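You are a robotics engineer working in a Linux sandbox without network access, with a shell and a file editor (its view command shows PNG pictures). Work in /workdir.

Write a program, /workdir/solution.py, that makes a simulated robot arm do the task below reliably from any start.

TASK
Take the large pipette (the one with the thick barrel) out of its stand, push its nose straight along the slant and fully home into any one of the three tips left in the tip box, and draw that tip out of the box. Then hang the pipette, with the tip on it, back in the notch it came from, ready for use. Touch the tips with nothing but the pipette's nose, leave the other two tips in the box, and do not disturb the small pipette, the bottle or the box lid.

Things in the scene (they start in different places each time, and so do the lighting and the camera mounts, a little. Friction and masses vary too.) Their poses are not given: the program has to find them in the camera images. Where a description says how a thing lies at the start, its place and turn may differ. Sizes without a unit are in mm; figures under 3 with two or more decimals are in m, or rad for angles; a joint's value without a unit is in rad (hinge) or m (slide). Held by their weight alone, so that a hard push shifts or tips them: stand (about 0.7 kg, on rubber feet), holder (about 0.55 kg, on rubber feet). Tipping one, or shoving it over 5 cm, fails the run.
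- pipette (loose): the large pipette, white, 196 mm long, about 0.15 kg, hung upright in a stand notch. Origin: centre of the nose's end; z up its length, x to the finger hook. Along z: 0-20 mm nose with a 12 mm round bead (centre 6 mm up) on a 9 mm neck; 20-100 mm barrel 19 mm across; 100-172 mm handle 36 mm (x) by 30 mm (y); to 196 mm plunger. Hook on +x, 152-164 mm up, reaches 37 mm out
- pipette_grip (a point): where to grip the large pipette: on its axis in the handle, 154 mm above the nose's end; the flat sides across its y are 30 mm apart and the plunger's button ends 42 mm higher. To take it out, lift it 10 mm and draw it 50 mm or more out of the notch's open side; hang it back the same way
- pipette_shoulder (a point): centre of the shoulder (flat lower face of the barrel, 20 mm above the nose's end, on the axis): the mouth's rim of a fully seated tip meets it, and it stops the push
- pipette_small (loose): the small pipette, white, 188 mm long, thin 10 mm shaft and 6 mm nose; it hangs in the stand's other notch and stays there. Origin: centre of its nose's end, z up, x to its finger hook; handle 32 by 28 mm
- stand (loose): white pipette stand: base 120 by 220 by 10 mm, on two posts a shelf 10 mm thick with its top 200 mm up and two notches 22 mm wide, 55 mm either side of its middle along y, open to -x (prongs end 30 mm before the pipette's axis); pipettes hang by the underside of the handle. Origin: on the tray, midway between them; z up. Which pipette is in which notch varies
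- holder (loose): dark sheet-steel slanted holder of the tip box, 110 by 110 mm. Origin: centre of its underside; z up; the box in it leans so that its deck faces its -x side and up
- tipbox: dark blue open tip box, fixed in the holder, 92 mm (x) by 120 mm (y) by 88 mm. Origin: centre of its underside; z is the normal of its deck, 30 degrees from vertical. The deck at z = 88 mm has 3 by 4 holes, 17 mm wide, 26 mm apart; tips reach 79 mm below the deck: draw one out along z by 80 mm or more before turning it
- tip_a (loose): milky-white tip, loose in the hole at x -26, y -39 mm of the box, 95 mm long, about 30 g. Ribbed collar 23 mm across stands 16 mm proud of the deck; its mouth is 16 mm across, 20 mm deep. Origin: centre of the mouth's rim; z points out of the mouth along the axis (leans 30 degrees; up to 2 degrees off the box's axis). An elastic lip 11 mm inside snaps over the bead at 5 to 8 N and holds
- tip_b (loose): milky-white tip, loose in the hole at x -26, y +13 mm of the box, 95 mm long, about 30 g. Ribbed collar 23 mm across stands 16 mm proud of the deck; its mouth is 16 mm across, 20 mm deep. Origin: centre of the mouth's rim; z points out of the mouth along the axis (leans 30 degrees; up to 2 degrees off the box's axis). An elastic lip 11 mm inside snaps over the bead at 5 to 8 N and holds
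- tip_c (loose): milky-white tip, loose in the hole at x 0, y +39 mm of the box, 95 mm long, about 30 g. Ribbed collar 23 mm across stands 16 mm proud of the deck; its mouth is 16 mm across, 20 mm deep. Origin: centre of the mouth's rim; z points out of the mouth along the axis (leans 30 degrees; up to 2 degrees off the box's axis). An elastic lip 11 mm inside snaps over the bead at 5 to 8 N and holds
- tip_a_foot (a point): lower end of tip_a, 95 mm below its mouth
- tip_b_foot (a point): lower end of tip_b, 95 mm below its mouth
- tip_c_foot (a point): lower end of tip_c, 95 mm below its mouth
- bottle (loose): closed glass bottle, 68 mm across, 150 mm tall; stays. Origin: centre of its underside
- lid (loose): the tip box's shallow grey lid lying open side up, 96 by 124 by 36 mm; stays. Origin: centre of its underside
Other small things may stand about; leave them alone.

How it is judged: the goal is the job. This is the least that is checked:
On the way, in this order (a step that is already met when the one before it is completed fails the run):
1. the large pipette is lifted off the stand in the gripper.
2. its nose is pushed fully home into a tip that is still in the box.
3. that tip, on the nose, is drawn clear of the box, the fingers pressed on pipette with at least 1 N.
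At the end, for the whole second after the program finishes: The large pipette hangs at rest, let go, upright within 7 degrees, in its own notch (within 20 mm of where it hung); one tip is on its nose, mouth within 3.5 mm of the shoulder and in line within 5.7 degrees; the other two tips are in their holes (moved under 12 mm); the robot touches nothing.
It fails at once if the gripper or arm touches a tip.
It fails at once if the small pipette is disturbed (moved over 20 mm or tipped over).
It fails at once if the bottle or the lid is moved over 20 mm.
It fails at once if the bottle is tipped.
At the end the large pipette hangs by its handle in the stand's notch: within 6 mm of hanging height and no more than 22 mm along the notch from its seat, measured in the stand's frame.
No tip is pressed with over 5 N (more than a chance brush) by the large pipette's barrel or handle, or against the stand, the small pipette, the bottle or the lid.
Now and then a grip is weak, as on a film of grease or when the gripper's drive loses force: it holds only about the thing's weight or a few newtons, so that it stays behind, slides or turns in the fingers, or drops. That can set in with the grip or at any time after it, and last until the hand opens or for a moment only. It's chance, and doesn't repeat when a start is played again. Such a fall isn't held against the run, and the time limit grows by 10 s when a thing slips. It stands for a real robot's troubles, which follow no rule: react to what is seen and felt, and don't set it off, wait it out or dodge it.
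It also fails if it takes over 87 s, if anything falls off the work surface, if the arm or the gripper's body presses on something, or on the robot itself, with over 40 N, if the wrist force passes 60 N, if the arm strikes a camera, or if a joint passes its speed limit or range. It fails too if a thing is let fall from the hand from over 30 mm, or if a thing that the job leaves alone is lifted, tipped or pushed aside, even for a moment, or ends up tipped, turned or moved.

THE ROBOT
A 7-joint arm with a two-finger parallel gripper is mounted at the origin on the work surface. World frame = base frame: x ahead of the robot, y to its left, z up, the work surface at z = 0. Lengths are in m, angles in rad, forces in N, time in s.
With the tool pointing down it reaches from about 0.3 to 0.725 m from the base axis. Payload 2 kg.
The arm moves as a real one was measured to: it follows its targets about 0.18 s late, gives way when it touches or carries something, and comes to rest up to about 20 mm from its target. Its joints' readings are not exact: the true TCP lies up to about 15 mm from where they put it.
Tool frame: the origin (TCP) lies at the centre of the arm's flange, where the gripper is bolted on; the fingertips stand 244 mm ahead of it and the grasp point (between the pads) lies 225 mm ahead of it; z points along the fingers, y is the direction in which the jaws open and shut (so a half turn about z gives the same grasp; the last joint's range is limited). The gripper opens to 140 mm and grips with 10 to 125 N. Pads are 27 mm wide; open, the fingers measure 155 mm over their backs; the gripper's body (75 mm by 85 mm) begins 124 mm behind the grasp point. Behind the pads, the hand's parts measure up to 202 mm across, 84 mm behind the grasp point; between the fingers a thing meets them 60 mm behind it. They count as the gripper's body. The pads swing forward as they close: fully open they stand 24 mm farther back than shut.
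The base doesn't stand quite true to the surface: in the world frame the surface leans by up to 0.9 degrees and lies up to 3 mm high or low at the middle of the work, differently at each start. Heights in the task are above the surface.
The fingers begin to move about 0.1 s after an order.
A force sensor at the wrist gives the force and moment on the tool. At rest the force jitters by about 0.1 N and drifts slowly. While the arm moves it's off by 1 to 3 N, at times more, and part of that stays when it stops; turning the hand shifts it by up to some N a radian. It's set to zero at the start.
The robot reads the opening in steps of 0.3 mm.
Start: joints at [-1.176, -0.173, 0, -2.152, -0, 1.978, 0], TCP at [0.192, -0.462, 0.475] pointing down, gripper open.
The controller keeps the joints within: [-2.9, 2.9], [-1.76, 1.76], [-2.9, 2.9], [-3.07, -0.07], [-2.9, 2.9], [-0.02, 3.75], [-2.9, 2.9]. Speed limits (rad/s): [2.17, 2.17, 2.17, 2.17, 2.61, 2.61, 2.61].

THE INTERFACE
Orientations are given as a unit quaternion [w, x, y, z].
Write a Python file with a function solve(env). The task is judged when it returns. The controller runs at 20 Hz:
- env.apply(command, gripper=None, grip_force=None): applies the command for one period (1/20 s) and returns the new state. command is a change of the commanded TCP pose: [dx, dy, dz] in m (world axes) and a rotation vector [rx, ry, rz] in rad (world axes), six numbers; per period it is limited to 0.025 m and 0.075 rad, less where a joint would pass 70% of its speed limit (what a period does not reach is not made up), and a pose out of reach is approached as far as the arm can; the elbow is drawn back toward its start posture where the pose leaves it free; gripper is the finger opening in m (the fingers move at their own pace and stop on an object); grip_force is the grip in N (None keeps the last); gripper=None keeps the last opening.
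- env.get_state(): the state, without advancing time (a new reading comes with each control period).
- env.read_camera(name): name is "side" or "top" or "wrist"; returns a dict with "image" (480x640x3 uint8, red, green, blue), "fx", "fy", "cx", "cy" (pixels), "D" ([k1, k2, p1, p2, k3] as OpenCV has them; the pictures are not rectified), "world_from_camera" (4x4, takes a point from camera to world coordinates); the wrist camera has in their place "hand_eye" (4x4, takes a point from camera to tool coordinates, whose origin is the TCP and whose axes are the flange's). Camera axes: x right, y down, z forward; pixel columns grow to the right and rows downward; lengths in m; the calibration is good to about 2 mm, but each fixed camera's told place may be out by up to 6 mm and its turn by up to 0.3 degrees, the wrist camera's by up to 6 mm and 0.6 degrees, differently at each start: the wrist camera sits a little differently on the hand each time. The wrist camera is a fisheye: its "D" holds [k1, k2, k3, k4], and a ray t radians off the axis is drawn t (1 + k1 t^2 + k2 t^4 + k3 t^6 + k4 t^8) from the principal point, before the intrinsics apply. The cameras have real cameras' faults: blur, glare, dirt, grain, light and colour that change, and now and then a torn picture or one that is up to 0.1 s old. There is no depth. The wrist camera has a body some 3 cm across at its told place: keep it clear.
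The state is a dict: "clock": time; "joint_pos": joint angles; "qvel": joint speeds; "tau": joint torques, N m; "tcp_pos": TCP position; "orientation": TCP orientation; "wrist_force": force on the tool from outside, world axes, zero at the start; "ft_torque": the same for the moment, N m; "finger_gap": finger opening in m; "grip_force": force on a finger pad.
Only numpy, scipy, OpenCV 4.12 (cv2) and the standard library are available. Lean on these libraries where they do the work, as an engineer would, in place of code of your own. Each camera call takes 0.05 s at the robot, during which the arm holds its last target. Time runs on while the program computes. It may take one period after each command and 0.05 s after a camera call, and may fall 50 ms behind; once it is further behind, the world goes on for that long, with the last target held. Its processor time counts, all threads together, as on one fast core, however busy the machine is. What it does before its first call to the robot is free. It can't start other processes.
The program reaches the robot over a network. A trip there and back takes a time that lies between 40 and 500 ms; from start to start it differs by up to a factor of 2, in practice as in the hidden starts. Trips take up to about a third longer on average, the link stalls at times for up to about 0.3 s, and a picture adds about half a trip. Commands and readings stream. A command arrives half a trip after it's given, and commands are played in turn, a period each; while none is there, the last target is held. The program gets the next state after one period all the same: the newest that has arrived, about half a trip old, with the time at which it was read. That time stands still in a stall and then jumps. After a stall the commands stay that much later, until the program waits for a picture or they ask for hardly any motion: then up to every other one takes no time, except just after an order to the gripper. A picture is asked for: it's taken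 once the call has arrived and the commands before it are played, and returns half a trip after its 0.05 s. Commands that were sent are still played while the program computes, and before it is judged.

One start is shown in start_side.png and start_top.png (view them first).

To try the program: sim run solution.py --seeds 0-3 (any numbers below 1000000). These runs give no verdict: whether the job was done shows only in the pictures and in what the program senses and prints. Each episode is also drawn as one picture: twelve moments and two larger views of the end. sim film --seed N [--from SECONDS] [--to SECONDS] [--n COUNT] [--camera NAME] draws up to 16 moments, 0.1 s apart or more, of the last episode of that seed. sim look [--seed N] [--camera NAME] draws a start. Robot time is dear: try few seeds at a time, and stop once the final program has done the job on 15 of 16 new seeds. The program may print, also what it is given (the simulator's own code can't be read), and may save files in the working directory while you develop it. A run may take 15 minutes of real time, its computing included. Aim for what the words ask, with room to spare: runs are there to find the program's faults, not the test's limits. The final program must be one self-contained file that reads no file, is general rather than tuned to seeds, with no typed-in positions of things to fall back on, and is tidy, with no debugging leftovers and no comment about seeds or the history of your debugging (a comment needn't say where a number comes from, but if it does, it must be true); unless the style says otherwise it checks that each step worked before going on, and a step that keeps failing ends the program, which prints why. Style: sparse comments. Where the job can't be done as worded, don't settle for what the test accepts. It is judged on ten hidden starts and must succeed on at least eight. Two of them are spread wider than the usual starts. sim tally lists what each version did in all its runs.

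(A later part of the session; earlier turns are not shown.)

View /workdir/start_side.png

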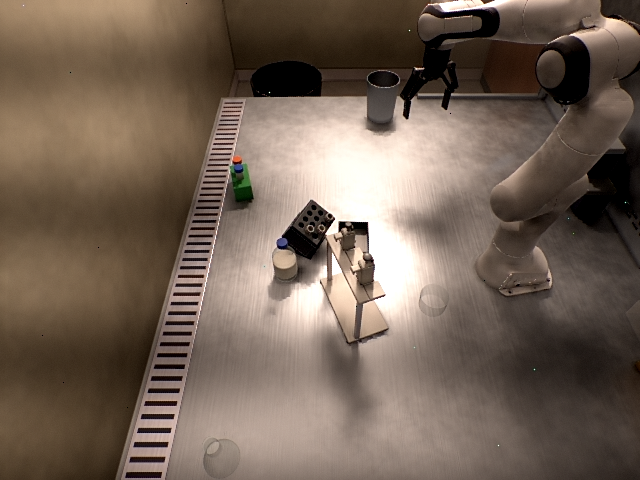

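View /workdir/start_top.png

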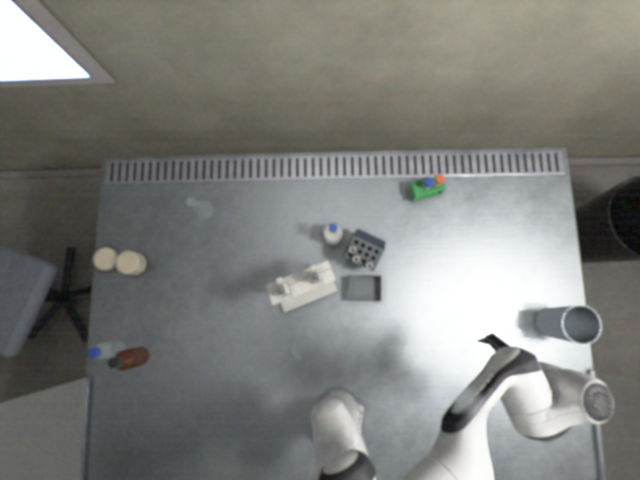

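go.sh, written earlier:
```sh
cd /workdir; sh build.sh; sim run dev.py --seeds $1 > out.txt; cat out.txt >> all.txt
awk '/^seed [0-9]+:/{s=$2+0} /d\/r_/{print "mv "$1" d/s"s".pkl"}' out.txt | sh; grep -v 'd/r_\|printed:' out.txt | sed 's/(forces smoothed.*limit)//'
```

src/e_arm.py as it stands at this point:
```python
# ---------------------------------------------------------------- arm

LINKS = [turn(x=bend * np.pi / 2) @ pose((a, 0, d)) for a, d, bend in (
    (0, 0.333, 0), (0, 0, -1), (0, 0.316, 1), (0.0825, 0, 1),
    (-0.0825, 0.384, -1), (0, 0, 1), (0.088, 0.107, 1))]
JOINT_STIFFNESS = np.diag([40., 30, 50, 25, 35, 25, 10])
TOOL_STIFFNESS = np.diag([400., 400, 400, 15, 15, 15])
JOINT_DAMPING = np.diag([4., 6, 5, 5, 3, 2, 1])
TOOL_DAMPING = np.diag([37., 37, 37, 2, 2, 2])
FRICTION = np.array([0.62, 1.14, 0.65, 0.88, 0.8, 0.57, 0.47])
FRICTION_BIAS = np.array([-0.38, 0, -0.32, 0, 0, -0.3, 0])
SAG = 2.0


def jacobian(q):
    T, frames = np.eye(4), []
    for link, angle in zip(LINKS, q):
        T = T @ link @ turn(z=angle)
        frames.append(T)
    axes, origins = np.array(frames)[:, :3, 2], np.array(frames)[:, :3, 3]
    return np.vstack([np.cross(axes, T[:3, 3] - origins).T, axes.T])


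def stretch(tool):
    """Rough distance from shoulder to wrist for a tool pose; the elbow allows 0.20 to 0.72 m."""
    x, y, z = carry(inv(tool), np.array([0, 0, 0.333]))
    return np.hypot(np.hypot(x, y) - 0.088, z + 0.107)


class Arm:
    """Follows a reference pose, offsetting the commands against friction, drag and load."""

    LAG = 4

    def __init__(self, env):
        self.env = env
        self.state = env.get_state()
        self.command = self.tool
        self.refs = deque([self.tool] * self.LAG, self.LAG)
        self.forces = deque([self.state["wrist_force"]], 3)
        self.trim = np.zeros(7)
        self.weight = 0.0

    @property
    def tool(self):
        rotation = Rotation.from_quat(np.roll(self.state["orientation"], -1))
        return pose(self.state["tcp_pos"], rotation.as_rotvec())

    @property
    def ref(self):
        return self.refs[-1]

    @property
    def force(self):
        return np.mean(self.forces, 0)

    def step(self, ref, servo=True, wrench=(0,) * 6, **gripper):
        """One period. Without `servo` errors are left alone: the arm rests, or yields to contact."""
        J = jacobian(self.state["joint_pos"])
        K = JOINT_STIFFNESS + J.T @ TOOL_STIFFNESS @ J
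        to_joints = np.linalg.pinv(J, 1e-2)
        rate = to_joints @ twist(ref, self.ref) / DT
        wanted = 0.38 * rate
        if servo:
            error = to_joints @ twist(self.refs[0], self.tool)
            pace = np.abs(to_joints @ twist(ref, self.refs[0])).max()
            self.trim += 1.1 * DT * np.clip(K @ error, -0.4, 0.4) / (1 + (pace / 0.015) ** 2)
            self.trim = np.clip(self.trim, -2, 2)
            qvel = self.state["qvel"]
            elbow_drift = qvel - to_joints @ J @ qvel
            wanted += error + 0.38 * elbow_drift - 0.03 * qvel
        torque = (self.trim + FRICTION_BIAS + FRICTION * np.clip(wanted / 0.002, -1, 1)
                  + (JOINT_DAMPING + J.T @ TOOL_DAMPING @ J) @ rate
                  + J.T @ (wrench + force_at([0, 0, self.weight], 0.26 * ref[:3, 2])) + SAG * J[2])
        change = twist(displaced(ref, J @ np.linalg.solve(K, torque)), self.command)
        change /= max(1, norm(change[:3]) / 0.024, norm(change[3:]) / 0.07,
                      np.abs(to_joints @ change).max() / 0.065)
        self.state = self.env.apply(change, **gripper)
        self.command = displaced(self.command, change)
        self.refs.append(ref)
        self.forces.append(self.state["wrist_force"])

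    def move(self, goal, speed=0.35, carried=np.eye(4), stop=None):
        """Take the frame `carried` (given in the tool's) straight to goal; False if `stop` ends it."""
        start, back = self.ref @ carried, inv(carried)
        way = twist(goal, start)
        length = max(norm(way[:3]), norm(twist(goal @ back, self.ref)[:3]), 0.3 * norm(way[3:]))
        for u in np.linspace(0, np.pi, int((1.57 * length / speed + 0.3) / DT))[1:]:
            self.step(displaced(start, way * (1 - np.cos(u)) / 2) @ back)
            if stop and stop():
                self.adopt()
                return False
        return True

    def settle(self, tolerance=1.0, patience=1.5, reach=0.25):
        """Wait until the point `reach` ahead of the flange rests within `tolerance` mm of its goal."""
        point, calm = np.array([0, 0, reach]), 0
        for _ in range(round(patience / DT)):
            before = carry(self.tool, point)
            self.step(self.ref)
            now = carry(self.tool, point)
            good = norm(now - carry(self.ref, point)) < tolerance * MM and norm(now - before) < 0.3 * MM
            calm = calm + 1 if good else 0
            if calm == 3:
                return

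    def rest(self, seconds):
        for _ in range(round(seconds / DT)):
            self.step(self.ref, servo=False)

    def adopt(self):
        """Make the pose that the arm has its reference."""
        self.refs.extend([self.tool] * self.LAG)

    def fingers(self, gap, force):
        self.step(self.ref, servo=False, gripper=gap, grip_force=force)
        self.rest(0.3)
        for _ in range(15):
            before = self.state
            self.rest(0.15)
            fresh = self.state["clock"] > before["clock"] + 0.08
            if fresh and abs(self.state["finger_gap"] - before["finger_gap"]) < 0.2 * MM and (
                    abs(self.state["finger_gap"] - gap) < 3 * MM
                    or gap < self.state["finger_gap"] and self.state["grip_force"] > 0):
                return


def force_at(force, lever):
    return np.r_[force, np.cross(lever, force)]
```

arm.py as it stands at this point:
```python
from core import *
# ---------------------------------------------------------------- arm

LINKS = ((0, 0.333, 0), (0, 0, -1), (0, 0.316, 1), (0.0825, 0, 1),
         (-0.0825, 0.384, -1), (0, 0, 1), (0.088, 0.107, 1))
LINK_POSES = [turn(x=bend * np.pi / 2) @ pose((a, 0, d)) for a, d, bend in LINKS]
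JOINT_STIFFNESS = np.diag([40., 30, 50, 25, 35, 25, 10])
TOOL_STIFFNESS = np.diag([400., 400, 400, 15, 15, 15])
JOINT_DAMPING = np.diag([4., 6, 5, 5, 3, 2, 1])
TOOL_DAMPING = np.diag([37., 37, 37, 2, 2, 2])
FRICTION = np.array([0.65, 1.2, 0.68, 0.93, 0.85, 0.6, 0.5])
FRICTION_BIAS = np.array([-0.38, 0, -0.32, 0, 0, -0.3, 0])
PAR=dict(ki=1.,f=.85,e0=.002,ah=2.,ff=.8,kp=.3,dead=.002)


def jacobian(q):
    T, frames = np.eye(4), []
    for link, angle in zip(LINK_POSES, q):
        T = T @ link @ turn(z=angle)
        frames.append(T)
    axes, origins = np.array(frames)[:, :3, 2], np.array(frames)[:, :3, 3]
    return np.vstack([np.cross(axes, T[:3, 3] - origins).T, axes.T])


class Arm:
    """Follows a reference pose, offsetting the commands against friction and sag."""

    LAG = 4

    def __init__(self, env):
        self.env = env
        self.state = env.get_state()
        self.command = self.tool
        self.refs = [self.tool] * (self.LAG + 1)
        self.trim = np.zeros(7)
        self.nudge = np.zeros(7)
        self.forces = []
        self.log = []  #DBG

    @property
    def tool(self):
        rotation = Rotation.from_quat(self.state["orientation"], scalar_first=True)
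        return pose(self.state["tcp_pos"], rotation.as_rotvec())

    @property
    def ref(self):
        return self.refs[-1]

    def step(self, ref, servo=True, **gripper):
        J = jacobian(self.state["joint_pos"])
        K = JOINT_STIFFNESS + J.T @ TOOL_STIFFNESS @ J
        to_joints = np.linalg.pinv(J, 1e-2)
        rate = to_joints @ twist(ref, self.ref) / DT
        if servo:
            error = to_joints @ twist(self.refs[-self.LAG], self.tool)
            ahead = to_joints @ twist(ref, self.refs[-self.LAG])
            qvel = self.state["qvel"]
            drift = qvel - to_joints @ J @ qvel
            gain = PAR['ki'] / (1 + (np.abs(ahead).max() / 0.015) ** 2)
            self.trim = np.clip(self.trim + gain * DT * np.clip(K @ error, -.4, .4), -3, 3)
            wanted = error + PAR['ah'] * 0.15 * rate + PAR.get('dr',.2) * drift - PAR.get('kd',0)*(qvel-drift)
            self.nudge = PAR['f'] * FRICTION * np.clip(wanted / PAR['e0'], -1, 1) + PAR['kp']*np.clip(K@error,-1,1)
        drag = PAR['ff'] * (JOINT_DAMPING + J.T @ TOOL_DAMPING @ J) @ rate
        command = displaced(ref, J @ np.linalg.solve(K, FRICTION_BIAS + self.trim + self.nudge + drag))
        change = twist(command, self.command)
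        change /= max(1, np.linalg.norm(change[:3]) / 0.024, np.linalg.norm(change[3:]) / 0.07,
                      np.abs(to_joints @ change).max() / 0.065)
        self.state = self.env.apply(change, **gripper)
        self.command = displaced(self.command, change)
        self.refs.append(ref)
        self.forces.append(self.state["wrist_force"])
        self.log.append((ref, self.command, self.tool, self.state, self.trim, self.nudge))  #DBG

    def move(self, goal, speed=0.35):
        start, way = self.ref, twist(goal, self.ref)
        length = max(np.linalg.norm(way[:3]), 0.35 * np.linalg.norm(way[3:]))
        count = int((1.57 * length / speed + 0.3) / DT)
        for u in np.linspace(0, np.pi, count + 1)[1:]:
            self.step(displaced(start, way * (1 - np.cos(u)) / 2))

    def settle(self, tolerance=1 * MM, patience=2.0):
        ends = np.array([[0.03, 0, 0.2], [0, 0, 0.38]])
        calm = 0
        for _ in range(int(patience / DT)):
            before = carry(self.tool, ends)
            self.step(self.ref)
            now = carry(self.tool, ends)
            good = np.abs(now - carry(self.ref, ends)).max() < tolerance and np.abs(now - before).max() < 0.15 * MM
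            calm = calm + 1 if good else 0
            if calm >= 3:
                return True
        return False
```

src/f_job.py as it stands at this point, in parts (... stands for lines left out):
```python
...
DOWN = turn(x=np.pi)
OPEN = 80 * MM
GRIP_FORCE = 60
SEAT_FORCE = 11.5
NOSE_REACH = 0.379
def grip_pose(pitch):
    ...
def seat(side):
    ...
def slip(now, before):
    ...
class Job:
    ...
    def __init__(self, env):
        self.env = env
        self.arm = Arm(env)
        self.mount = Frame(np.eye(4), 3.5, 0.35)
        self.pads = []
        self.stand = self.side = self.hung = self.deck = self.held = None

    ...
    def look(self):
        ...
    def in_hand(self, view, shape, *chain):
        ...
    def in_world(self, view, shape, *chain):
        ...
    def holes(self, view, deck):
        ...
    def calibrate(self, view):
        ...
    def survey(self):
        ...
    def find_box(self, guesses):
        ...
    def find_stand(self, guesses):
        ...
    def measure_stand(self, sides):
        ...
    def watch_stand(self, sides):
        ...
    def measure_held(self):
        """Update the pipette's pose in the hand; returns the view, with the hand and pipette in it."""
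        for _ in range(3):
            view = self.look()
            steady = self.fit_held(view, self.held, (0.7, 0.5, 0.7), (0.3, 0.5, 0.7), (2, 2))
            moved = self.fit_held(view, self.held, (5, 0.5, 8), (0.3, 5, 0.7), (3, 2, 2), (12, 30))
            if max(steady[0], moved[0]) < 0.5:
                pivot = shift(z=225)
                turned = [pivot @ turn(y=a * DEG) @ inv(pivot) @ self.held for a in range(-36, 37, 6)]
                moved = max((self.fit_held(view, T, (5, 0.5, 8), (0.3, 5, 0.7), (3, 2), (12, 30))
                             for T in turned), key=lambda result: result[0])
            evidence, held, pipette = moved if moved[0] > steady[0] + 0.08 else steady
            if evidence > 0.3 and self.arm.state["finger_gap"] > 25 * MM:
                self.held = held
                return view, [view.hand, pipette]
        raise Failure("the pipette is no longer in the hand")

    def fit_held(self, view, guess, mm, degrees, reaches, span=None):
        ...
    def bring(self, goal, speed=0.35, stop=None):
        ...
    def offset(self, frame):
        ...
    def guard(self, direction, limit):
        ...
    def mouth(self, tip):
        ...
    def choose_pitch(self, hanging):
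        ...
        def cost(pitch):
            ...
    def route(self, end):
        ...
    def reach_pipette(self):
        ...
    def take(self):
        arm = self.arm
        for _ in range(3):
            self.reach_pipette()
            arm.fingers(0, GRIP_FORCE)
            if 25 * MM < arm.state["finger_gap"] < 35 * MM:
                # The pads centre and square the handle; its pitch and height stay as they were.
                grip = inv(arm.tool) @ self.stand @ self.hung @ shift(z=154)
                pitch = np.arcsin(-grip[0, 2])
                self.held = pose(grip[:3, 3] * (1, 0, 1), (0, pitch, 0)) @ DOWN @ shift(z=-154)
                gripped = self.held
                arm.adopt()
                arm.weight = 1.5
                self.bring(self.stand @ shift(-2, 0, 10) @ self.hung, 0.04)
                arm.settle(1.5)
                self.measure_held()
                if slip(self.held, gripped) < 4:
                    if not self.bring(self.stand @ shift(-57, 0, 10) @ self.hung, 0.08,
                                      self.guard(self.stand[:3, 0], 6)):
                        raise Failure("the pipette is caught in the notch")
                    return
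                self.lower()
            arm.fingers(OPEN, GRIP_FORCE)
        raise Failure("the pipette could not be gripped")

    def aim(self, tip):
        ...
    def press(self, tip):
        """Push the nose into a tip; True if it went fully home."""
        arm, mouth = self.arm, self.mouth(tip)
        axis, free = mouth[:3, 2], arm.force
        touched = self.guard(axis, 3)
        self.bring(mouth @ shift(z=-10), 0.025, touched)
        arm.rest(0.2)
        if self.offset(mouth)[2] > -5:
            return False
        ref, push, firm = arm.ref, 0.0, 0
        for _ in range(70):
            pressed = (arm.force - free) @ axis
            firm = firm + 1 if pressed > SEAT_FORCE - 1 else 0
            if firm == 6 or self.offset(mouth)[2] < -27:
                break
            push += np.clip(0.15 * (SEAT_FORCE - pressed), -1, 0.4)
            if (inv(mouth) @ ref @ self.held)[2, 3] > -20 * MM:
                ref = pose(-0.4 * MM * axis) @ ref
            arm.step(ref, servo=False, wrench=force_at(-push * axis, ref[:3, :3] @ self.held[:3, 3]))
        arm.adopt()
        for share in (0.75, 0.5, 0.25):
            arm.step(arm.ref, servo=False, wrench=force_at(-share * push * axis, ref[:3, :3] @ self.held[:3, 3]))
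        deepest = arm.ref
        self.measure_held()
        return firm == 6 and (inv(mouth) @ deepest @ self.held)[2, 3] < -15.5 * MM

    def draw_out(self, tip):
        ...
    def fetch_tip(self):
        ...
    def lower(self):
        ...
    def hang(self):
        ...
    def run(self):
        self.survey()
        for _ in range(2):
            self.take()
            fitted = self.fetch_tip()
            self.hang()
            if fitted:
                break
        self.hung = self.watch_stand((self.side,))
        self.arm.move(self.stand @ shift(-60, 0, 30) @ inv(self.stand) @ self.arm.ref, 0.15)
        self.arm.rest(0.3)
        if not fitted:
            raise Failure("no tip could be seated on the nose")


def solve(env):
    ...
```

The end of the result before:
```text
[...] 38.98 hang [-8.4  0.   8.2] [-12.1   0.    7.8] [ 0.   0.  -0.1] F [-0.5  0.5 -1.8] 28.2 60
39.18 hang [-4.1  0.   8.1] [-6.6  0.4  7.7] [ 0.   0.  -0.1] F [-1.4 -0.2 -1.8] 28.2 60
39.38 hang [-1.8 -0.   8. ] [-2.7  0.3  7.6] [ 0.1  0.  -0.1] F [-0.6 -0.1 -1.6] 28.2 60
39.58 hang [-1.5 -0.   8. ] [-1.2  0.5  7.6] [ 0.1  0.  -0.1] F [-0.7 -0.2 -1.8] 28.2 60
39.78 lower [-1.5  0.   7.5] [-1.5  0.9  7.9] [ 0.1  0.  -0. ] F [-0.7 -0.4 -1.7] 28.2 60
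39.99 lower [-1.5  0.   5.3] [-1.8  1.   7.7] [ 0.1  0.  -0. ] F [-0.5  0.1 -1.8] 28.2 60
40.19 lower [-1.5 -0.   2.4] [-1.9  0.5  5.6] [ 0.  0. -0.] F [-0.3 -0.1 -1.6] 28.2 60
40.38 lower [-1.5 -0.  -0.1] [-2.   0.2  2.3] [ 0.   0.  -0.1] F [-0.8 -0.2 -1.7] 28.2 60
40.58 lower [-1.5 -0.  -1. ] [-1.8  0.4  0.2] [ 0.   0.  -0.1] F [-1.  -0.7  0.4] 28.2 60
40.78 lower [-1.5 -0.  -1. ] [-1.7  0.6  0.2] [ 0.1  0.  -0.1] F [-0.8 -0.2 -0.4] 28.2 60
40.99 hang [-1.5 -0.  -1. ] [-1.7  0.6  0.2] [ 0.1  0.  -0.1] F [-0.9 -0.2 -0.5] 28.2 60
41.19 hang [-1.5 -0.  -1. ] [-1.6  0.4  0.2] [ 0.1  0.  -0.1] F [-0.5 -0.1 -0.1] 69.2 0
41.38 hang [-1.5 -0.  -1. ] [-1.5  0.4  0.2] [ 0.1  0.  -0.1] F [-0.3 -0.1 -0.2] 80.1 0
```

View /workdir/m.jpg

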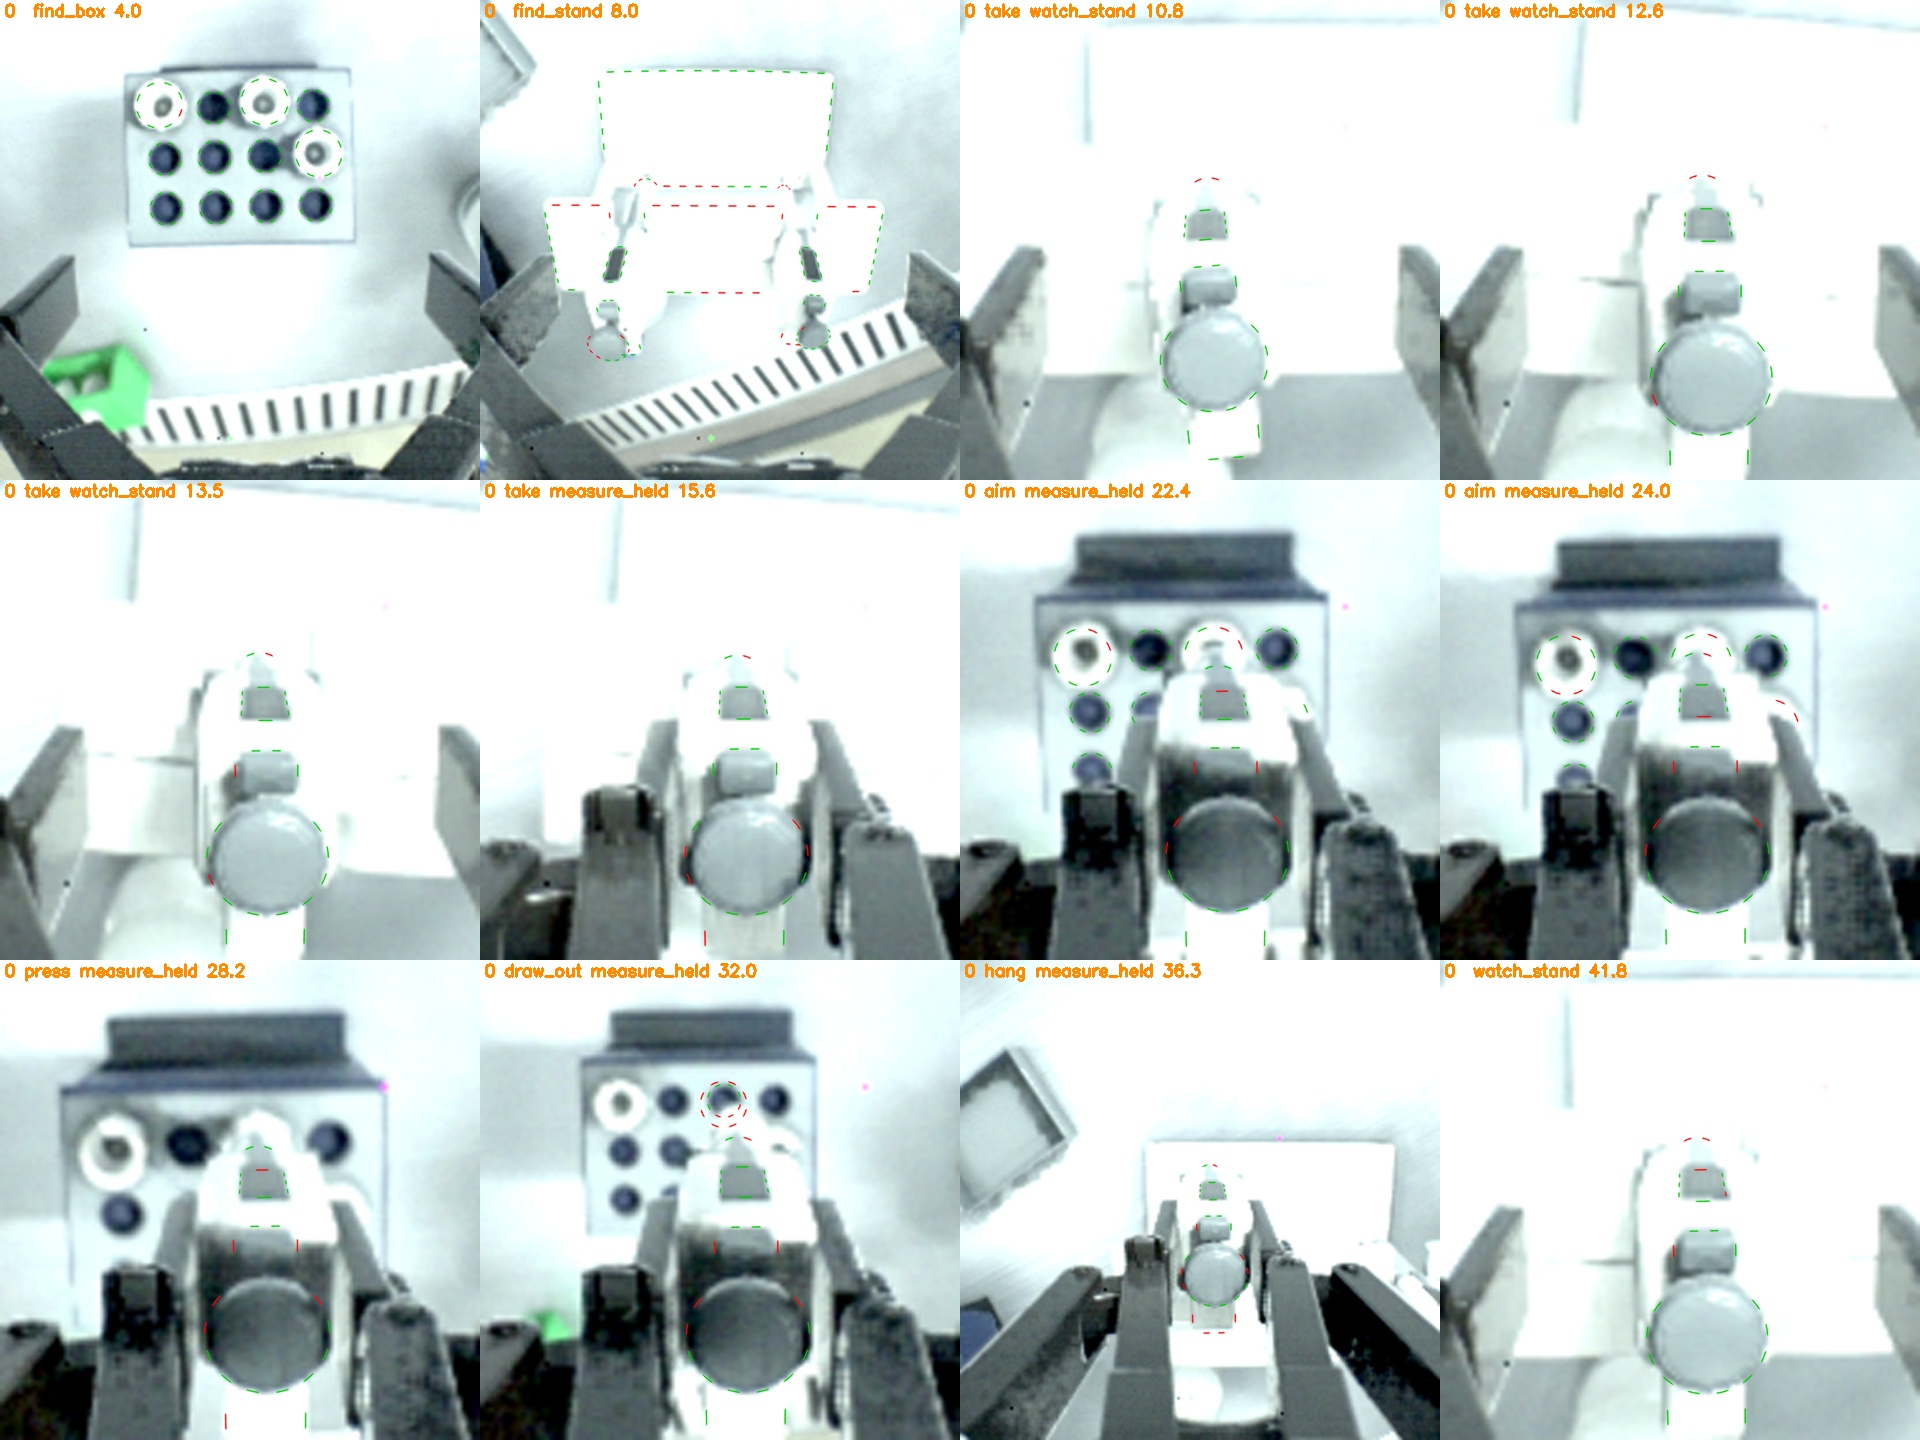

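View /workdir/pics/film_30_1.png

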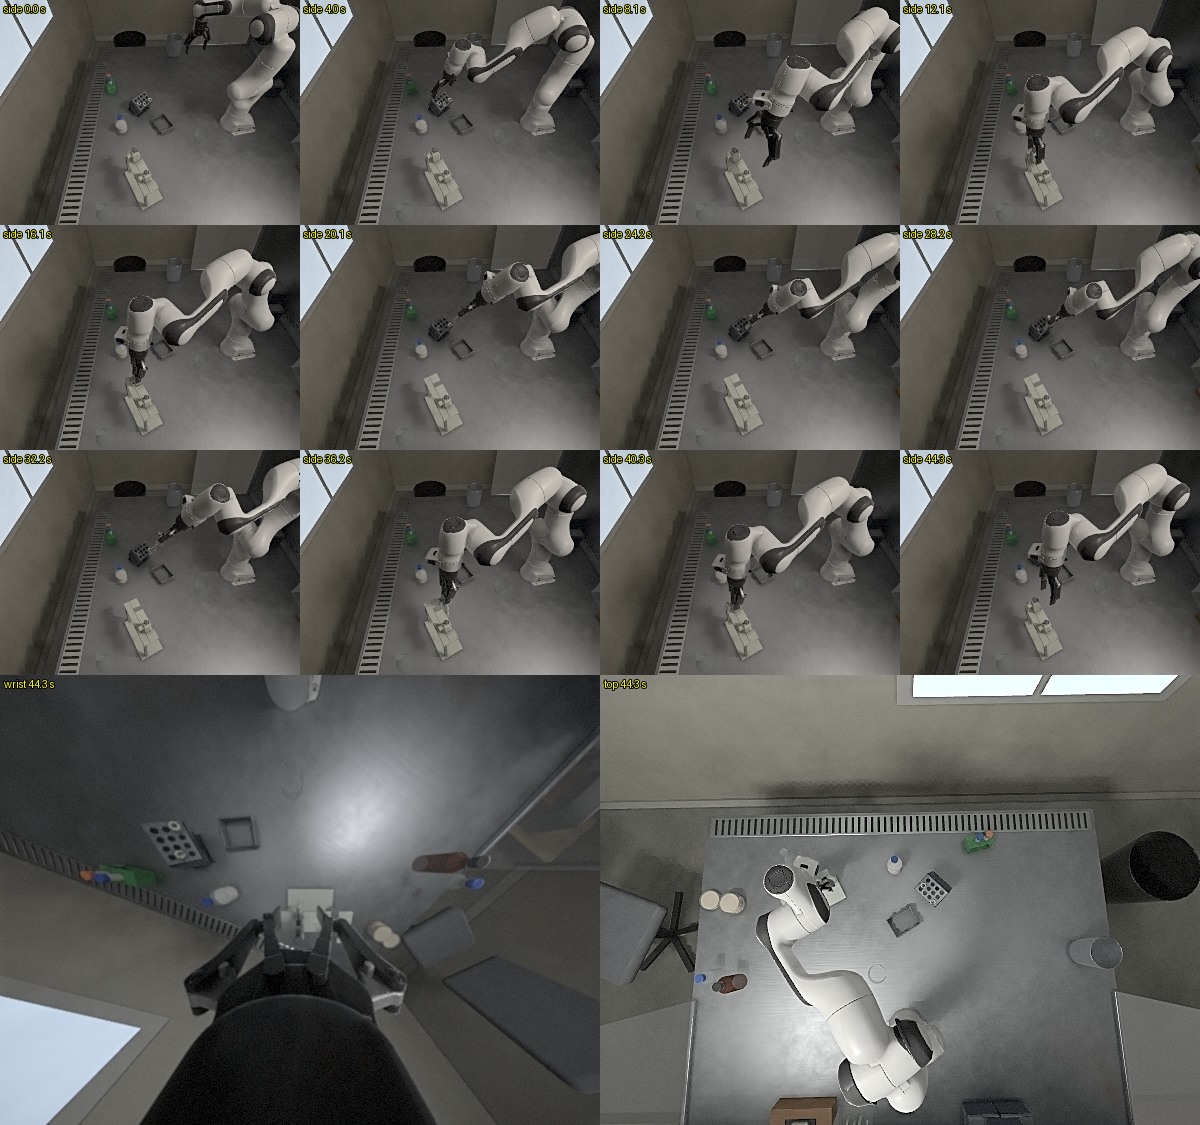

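```bash
cd /workdir; cat > ed.py <<'E'
def sub(f,*pairs):
    s=open('/workdir/src/'+f).read()
    for a,b in zip(pairs[::2],pairs[1::2]):
        assert s.count(a)==1,(s.count(a),a);s=s.replace(a,b)
    open('/workdir/src/'+f,'w').write(s)
def between(f,a,b,new):
    s=open('/workdir/src/'+f).read();i=s.index(a);j=s.index(b,i);open('/workdir/src/'+f,'w').write(s[:i]+new+s[j:])
E
python3 - <<'E'
from ed import *
sub('e_arm.py','    LAG = 4\n','    LAGS = range(4, 11)\n',
'deque([self.tool] * self.LAG, self.LAG)','deque([self.tool] * self.LAGS[-1], self.LAGS[-1])',
'[self.tool] * self.LAG)\n\n','[self.tool] * self.LAGS[-1])\n\n',
'        self.weight = 0.0\n','        self.weight = 0.0\n        self.fresh = True\n',
'''        if servo:
            error = to_joints @ twist(self.refs[0], self.tool)
            pace = np.abs(to_joints @ twist(ref, self.refs[0])).max()
''','''        if servo and self.fresh:
            # The link's delay varies, so compare with the nearest of the recent references.
            tool = self.tool
            due = min((self.refs[-lag] for lag in self.LAGS), key=lambda T: norm((T - tool) @ (0, 0, 0.2, 1)))
            error = to_joints @ twist(due, tool)
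            pace = np.abs(to_joints @ twist(ref, due)).max()
''',
'        self.state = self.env.apply(change, **gripper)\n','        state = self.env.apply(change, **gripper)\n        self.fresh, self.state = state["clock"] > self.state["clock"], state\n',
'calm + 1 if good else 0','calm + self.fresh if good else 0')
sub('f_job.py','self.fit_held(view, self.held, (0.7,','self.fit_held(view, self.gripped, (0.7,',
'self.held = None','self.gripped = self.held = None',
'                gripped = self.held','                self.gripped = gripped = self.held',
'''            evidence, held, pipette = moved if moved[0] > steady[0] + 0.08 else steady
''','''            slipped = moved[0] > steady[0] + 0.08 and slip(moved[1], steady[1]) > 2.5
            evidence, held, pipette = moved if slipped else steady
''','                self.held = held\n','                self.held = held\n                if slipped:\n                    self.gripped = held\n',
'firm + 1 if','firm + arm.fresh if','push += np.clip','push += arm.fresh * np.clip',
'        self.arm.rest(0.3)\n','        self.arm.move(self.stand @ shift(-150, 55*self.side, 490) @ turn(y=-15 * DEG) @ DOWN)\n        self.arm.settle(4);self.watch_stand((self.side,))\n')
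E
sh go.sh 8-15
```

```text
seed 8: ran (49.55 s, 1.32 s of it while the program computed)
  peaks : {'wrist_N': 10.74, 'joint_speed': 0.45}
    4.8 find_box  [84] side None 
    8.9 find_stand  [53, 47, 57, 55] side 1 
    11.9 watch_stand dstand [ 2.9 -2.3  0.6 -0.3  0.4 -0.3] [40, 67, 81] side 1 [ 1.7  0.1  0.  -0.1  0.  -2.3]
    13.8 watch_stand dstand [-0.   0.1 -0.1 -0.1 -0.  -0.1] [71, 85] side 1 [ 1.8 -0.   0.  -0.1  0.1 -2.5]
    15.9 measure_held grip [-0.1  0.1  0.9  0.2 -5.1  0.3] nose [-13.9  -0.5 379.3] [73, 73] gap 28.5 N 59
    17.2 take None
    23.2 measure_held grip [-0.1  0.2  0.8  0.  -5.1  0.6] nose [-13.8   0.  379.2] [58, 55] gap 28.5 N 59
    25.5 measure_held grip [-0.2  0.2  0.8 -0.  -5.4  0.5] nose [-14.6   0.1 379.1] [57, 56] gap 28.5 N 59
    25.5 aim ddeck [ 1.7  1.6  1.6 -0.2 -0.2  0. ] [57, 56, 77] side 1 
    30.1 measure_held grip [-0.1  0.1  0.8  0.1 -5.1  0.3] nose [-13.8  -0.1 379.2] [58, 57] gap 28.5 N 59
    30.1 press True [  2.6  -1.  -21.6] q [-0.1 -0.4  0.2 -2.6 -0.7  2.6  1.4]
    33.8 measure_held grip [-0.1  0.2  0.8  0.1 -5.   0.6] nose [-13.4  -0.1 379.2] [59, 61] gap 28.5 N 59
    33.8 draw_out  [59, 61, 75, 10] side 1 True
    36.2 fetch_tip True
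    38.4 measure_held grip [-0.   0.   0.8  0.2 -4.8  0.2] nose [-12.8  -0.4 379.3] [73, 75] gap 28.5 N 59
    44.1 lower [ 3.2 55.8 99.7]
    44.8 hang dstand [ 0.3  0.4  0.7  0.1  0.2 -0.1] [73, 75] side 1 
    45.2 watch_stand dstand [-0.9 -0.2 -2.1 -0.2 -0.2  0.3] [64, 67] side 1 [ 0.4  0.1  0.  -0.1  0.1 -1.1]
    48.1 watch_stand dstand [-1.1  2.3  0.6  0.3 -0.3  0.3] [65, 54] side 1 [ 2.1 -0.2  0.  -0.1  0.2 -2.3]
    Done: the pipette hangs in its notch with a tip on it.
seed 9: ran (11.42 s, 0.72 s of it while the program computed)
  peaks : {'wrist_N': 2.65, 'joint_speed': 0.49}
    Stopped: the tip box was not found.
seed 10: ran (49.47 s, 1.36 s of it while the program computed)
  peaks : {'wrist_N': 10.66, 'joint_speed': 0.5}
    4.7 find_box  [85] side None 
    8.9 find_stand  [63, 67, 45, 64] side -1 
    11.6 watch_stand dstand [-1.1 -0.7 -2.1 -0.2  0.5 -0.1] [69, 43, 71] side -1 [ 2.7 -0.   0.   0.   0.1  6.3]
    14.6 watch_stand dstand [-0.7  0.4  0.2  0.   0.   0.1] [72, 73] side -1 [ 2.5  0.  -0.   0.1  0.2  6.1]
    17.0 measure_held grip [-1.4 -0.   0.9  0.  -5.3  0.1] nose [-15.6  -0.1 379.2] [78, 77] gap 28.2 N 60
    18.3 take None
    23.1 measure_held grip [-1.5  0.1  1.   0.  -5.2  0.2] nose [-15.5  -0.  379.3] [77, 77] gap 28.2 N 60
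    25.6 measure_held grip [-1.6  0.1  1.   0.1 -5.2  0.3] nose [-15.5  -0.2 379.4] [76, 77] gap 28.2 N 60
    25.6 aim ddeck [ 2.   0.7  0.7 -0.2 -0.3 -0. ] [76, 77, 84] side -1 
    30.3 measure_held grip [-1.7  0.   1.1  0.  -5.4  0.2] nose [-16.3  -0.1 379.4] [80, 81] gap 28.2 N 60
    30.3 press True [  1.3  -0.1 -21.4] q [-0.2 -0.5  0.2 -2.7 -0.6  2.5  1.3]
    34.1 measure_held grip [-1.6 -0.   1.1  0.2 -5.3  0.1] nose [-16.   -0.6 379.4] [83, 85] gap 28.2 N 60
    34.1 draw_out  [83, 85, 68, 11] side -1 True
    35.9 fetch_tip True
    38.2 measure_held grip [-1.4 -0.   0.8 -0.1 -5.2  0.2] nose [-15.3   0.3 379.2] [80, 80] gap 28.2 N 60
    43.8 lower [  3.3 -55.   99.6]
    44.4 hang dstand [0.3 0.6 0.8 0.  0.1 0.1] [80, 80] side -1 
    45.2 watch_stand dstand [-0.4  0.2 -2.3  0.   0.  -0.2] [59, 38] side -1 [ 0.6 -0.1  0.  -0.   0.1  4.7]
    48.0 watch_stand dstand [-0.8  1.5  1.   0.2 -0.5 -0.1] [65, 32] side -1 [ 2.6  0.1  0.  -0.   0.2  5.9]
    Done: the pipette hangs in its notch with a tip on it.
seed 11: ran (53.53 s, 1.37 s of it while the program computed)
  peaks : {'wrist_N': 10.73, 'joint_speed': 0.44}
    4.3 find_box  [87] side None 
    8.9 find_stand  [59, 42, 69, 70] side 1 
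    11.7 watch_stand dstand [ 0.8 -1.3 -2.8 -0.1  0.1  0.2] [42, 70, 80] side 1 [ 0.1  0.1  0.  -0.1  0.1 -7.2]
    14.7 watch_stand dstand [ 0.2 -0.4 -1.1 -0.   0.   0. ] [73, 82] side 1 [-0.5  0.1 -0.  -0.1  0.2 -7.3]
    17.4 measure_held grip [-0.1  0.3  2.1 -0.  -5.1  0.2] nose [-13.8   0.4 380.5] [81, 81] gap 28.2 N 60
    18.5 take None
    25.2 measure_held grip [-0.1  0.2  2.  -0.  -4.7  0. ] nose [-12.8   0.2 380.4] [80, 81] gap 28.2 N 60
    27.0 measure_held grip [-0.2  0.2  2.  -0.  -4.8 -0.1] nose [-13.1   0.2 380.4] [81, 82] gap 28.2 N 60
    29.1 measure_held grip [-0.   0.1  2.1  0.1 -4.5 -0.1] nose [-12.   -0.1 380.6] [84, 85] gap 28.2 N 60
    29.1 aim ddeck [ 1.   4.9 -1.   0.2 -0.1  0.1] [84, 85, 84] side 1 
    33.9 measure_held grip [-0.1  0.2  2.1  0.  -4.6 -0.1] nose [-12.3   0.1 380.6] [83, 83] gap 28.2 N 60
    33.9 press True [  2.6   1.2 -20.6] q [-0.2 -0.6 -0.3 -2.9 -0.2  2.9 -0. ]
    37.6 measure_held grip [-0.1  0.1  2.   0.  -4.7  0. ] nose [-12.7   0.1 380.5] [83, 83] gap 28.2 N 60
    37.6 draw_out  [83, 83, 93, 7] side 1 True
    40.6 fetch_tip True
    43.2 measure_held grip [ 0.1  0.2  2.   0.  -4.6 -0.1] nose [-12.2   0.1 380.5] [69, 71] gap 28.2 N 60
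    48.1 lower [ 4.3 55.1 99.4]
    48.9 hang dstand [-0.5  1.1  0.5  0.1  0.  -0.1] [69, 71] side 1 
    49.3 watch_stand dstand [ 0.2 -0.8 -1.4 -0.2 -0.1  0.2] [66, 72] side 1 [-1.   0.7  0.  -0.   0.2 -2.8]
    52.1 watch_stand dstand [ 0.9  1.6  1.9  0.4 -0.1 -0.3] [68, 64] side 1 [-0.5  0.1  0.  -0.1  0.2 -6.8]
    Done: the pipette hangs in its notch with a tip on it.
seed 12: ran (59.6 s, 1.82 s of it while the program computed)
  peaks : {'wrist_N': 11.5, 'joint_speed': 0.48}
    4.4 find_box  [60] side None 
    8.8 find_stand  [60, 61, 46, 60] side -1 
    11.8 watch_stand dstand [-1.1 -2.4 -3.6 -0.5  0.1  0. ] [64, 37, 65] side -1 [-0.2  0.1  0.  -0.1 -0.1 -7.4]
    13.8 watch_stand dstand [-0.5  0.4 -0.8 -0.   0.   0. ] [66, 68] side -1 [ 0.1 -0.3 -0.  -0.2 -0.2 -7.6]
    16.0 measure_held grip [-0.8  0.   1.4 -0.1  1.7  0.2] nose [  3.8   0.3 380.4] [62, 54] gap 28.2 N 59
    17.4 take None
    22.4 measure_held grip [-0.9  0.1  1.4 -0.1  1.7  0.4] nose [  3.7   0.3 380.3] [49, 49, 31, 33, 29, 34, 33, 48, 48, 50, 55, 23, 18, 35, 32] gap 28.2 N 59
    25.0 measure_held grip [-0.9  0.1  1.3 -0.   1.6  0.3] nose [  3.5   0.2 380.3] [50, 45, 25, 36, 28, 27, 33, 38, 46, 54, 38, 22, 30, 35, 34] gap 28.2 N 59
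    27.3 measure_held grip [-0.9  0.1  1.4 -0.1  1.7  0.4] nose [  3.6   0.3 380.3] [55, 55] gap 28.2 N 59
    27.3 aim ddeck [-0.2 -0.   1.3 -0.3 -0.3  0.1] [55, 55, 55] side -1 
    33.1 measure_held grip [-0.7  0.1  1.2 -0.   1.9  0.3] nose [  4.5   0.2 380.1] [53, 56] gap 28.2 N 60
    33.1 press False [  2.6   0.3 -25.1] q [-0.1 -0.8  0.  -2.9 -0.3  2.5  0.6]
    34.7 measure_held grip [-0.8  0.1  1.4 -0.   1.9  0.4] nose [  4.3   0.2 380.3] [48, 48, 37, 34, 24, 26, 34, 38, 42, 54, 45, 24, 29, 34, 34] gap 28.2 N 59
    36.8 measure_held grip [-0.7  0.1  1.2 -0.   1.9  0.3] nose [  4.3   0.2 380.1] [53, 52] gap 28.2 N 59
    36.8 aim ddeck [-0.2 -0.3 -0.  -0.1 -0.  -0.2] [53, 52, 60] side -1 
    42.2 measure_held grip [-0.8  0.1  1.2 -0.   1.9  0.3] nose [  4.4   0.2 380.2] [55, 57] gap 28.2 N 60
    42.2 press True [  2.    0.5 -25. ] q [-0.1 -0.8  0.1 -2.9 -0.3  2.5  0.6]
    46.0 measure_held grip [-4.3 -0.  -7.7 -0.1  3.   0.3] nose [  3.8   0.4 371.1] [47, 56] gap 28.2 N 59
    46.0 draw_out  [47, 56, 29, 18] side -1 True
    48.0 fetch_tip True
    50.7 measure_held grip [-4.5  0.1 -7.7 -0.1  2.7  0.3] nose [  2.7   0.4 371.2] [56, 56] gap 28.2 N 59
    56.3 lower [  3.2 -53.2 108.4]
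    57.0 hang dstand [ 0.5  0.7  0.3  0.   0.  -0. ] [56, 56] side -1 
    Stopped: the large pipette is not seen hanging in its notch.
seed 13: ran (47.6 s, 1.32 s of it while the program computed)
  peaks : {'wrist_N': 10.92, 'joint_speed': 0.52}
    4.2 find_box  [89] side None 
    8.2 find_stand  [51, 66, 53, 68] side -1 
    11.2 watch_stand dstand [-3.  -1.8 -2.1 -0.2 -0.1 -0. ] [68, 45, 73] side -1 [ 0.4 -0.2  0.   0.1  0.1 -7.6]
    13.4 watch_stand dstand [-0.4  0.4  0.1 -0.  -0.2 -0. ] [70, 78] side -1 [ 0.2 -0.2 -0.   0.1  0.3 -8.3]
    15.6 measure_held grip [-1.1  0.1 -0.3  0.1 -5.2 -0.1] nose [-15.1  -0.3 378.1] [71, 71] gap 28.5 N 59
    16.9 take None
    22.5 measure_held grip [-1.2  0.1 -0.2  0.1 -5.1 -0.1] nose [-14.8  -0.3 378.2] [67, 68] gap 28.5 N 59
    25.1 measure_held grip [-1.2  0.1 -0.2  0.2 -5.1 -0.2] nose [-15.   -0.6 378.2] [68, 69] gap 28.5 N 59
    25.1 aim ddeck [-0.7  2.8  0.4  0.  -0.1 -0.1] [68, 69, 85] side -1 
    30.0 measure_held grip [-1.2  0.1 -0.1  0.1 -5.  -0.1] nose [-14.5  -0.3 378.3] [67, 67] gap 28.5 N 60
    30.0 press True [  2.3  -0.5 -20.3] q [-0.3 -0.4  0.2 -2.7 -0.5  2.9  0.9]
    33.5 measure_held grip [-1.1  0.1 -0.2  0.2 -5.   0. ] nose [-14.5  -0.4 378.2] [65, 65] gap 28.5 N 59
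    33.5 draw_out  [65, 65, 81, 8] side -1 True
    35.5 fetch_tip True
    37.7 measure_held grip [-1.1  0.2 -0.2  0.1 -5.   0.2] nose [-14.5   0.  378.2] [65, 66] gap 28.5 N 59
    42.6 lower [  4.7 -54.7  99.8]
    43.2 hang dstand [ 0.1  0.9  0.3  0.  -0.1  0.1] [65, 66] side -1 
    43.6 watch_stand dstand [-0.3 -0.8 -0.6 -0.   0.   0. ] [60, 46] side -1 [ 0.2  0.2  0.   0.   0.1 -4.9]
    46.2 watch_stand dstand [-0.   1.9  0.8  0.3  0.1  0.1] [66, 46] side -1 [ 0.2 -0.1 -0.   0.1  0.2 -7.3]
    Done: the pipette hangs in its notch with a tip on it.
seed 14: ran (46.83 s, 1.3 s of it while the program computed)
  peaks : {'wrist_N': 10.09, 'joint_speed': 0.48}
    4.4 find_box  [77] side None 
    8.6 find_stand  [59, 47, 63, 59] side 1 
    11.2 watch_stand dstand [ 1.2 -1.9  1.1 -0.2 -0.1  0.3] [41, 67, 79] side 1 [ 0.1  0.3 -0.  -0.1  0.1  2.7]
    12.9 watch_stand dstand [ 0.   0.4  0.2 -0.   0.   0.1] [68, 81] side 1 [-0.2  0.3 -0.  -0.2  0.1  2.5]
    14.9 measure_held grip [-0.5 -0.   0.5  0.  -5.3  0.6] nose [-14.6  -0.1 378.9] [72, 72] gap 28.5 N 60
    16.1 take None
    21.4 measure_held grip [-0.4 -0.   0.8  0.  -4.5  0.2] nose [-12.5  -0.2 379.4] [68, 62] gap 28.5 N 60
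    23.1 measure_held grip [-0.4  0.   0.7 -0.1 -4.8  0.4] nose [-13.4   0.1 379.2] [69, 71] gap 28.5 N 60
    23.1 aim ddeck [ 0.   1.1  2.8 -0.2 -0.3  0.2] [69, 71, 72] side 1 
    27.8 measure_held grip [-0.3 -0.   0.7  0.  -4.6  0.2] nose [-12.6  -0.1 379.2] [65, 67] gap 28.5 N 60
    27.8 press True [  2.8  -0.4 -24.2] q [-0.1 -0.6  0.2 -2.8 -0.6  2.6  1.2]
    31.5 measure_held grip [-0.6 -0.1  0.8  0.1 -4.6  0.1] nose [-12.9  -0.3 379.3] [67, 69] gap 28.5 N 60
    31.5 draw_out  [67, 69, 64, 15] side 1 True
    33.5 fetch_tip True
    35.9 measure_held grip [-0.2 -0.1  0.6  0.  -4.8  0.1] nose [-13.   -0.2 379.1] [61, 62] gap 28.5 N 60
    41.4 lower [  3.4  55.1 100.5]
    42.0 hang dstand [ 0.1  0.8 -0.4  0.  -0.1  0. ] [61, 62] side 1 
    42.3 watch_stand dstand [-0.2 -0.3 -0.7 -0.1 -0.   0.2] [60, 49] side 1 [-0.6  0.4 -0.  -0.1  0.1  2.1]
    45.4 watch_stand dstand [-0.3  2.   0.8  0.2  0.1 -0.1] [65, 50] side 1 [-0.4  0.4 -0.  -0.1  0.1  2.5]
    Done: the pipette hangs in its notch with a tip on it.
seed 15: ran (51.97 s, 1.46 s of it while the program computed)
  peaks : {'wrist_N': 10.6, 'joint_speed': 0.4}
    4.1 find_box  [80] side None 
    8.5 find_stand  [49, 43, 64, 65] side 1 
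    11.8 watch_stand dstand [-0.5 -2.2 -2.2 -0.3  0.  -0.1] [40, 67, 74] side 1 [ 0.2  0.3 -0.  -0.1  0.  -3.2]
    14.4 watch_stand dstand [-0.2 -0.1 -0.9 -0.   0.1 -0.1] [68, 74] side 1 [-0.1  0.4 -0.  -0.1  0.1 -2.7]
    16.4 measure_held grip [-1.7  0.1  1.9 -0.1 -5.5 -0.2] nose [-16.6   0.3 380.2] [67, 67] gap 28.5 N 60
    17.7 take None
    24.2 measure_held grip [-1.8  0.1  1.9  0.  -5.2  0.1] nose [-15.7   0.  380.2] [67, 70] gap 28.5 N 60
    26.3 measure_held grip [-1.7  0.1  1.9  0.1 -5.2  0. ] nose [-15.6  -0.1 380.3] [67, 68] gap 28.5 N 60
    27.2 measure_held grip [-1.7  0.2  1.8  0.  -5.1 -0. ] nose [-15.5   0.1 380.2] [65, 67] gap 28.5 N 60
    27.2 aim ddeck [ 0.4  2.8  2.2 -0.1 -0.3 -0. ] [65, 67, 73] side 1 
    32.1 measure_held grip [-1.6  0.3  1.8 -0.  -4.9  0.1] nose [-14.7   0.4 380.2] [65, 66] gap 28.5 N 60
    32.1 press True [  2.7  -0.6 -22.6] q [-0.3 -0.4  0.2 -2.7 -0.6  2.8  1. ]
    36.0 measure_held grip [-1.7  0.2  1.9 -0.1 -5.   0.3] nose [-15.    0.4 380.3] [66, 69] gap 28.5 N 60
    36.0 draw_out  [66, 69, 61, 22] side 1 True
    38.7 fetch_tip True
    41.6 measure_held grip [-1.5  0.1  1.8 -0.1 -5.1 -0.1] nose [-15.1   0.3 380.2] [62, 51] gap 28.5 N 60
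    46.1 lower [ 3.2 55.1 99. ]
    46.7 hang dstand [ 0.6  0.2  1.1  0.1 -0.1 -0.1] [62, 51] side 1 
    47.0 watch_stand dstand [-0.8 -0.5 -1.8 -0.   0.   0.1] [64, 58] side 1 [-0.4  0.3  0.  -0.   0.  -1.8]
    Stopped: the large pipette is not seen hanging in its notch.
seed 8 drawn, picture: /workdir/pics/film_38_8.png
seed 9 drawn, picture: /workdir/pics/film_38_9.png
seed 10 drawn, picture: /workdir/pics/film_38_10.png
seed 11 drawn, picture: /workdir/pics/film_38_11.png
seed 12 drawn, picture: /workdir/pics/film_38_12.png
seed 13 drawn, picture: /workdir/pics/film_38_13.png
seed 14 drawn, picture: /workdir/pics/film_38_14.png
seed 15 drawn, picture: /workdir/pics/film_38_15.png
8 run
```

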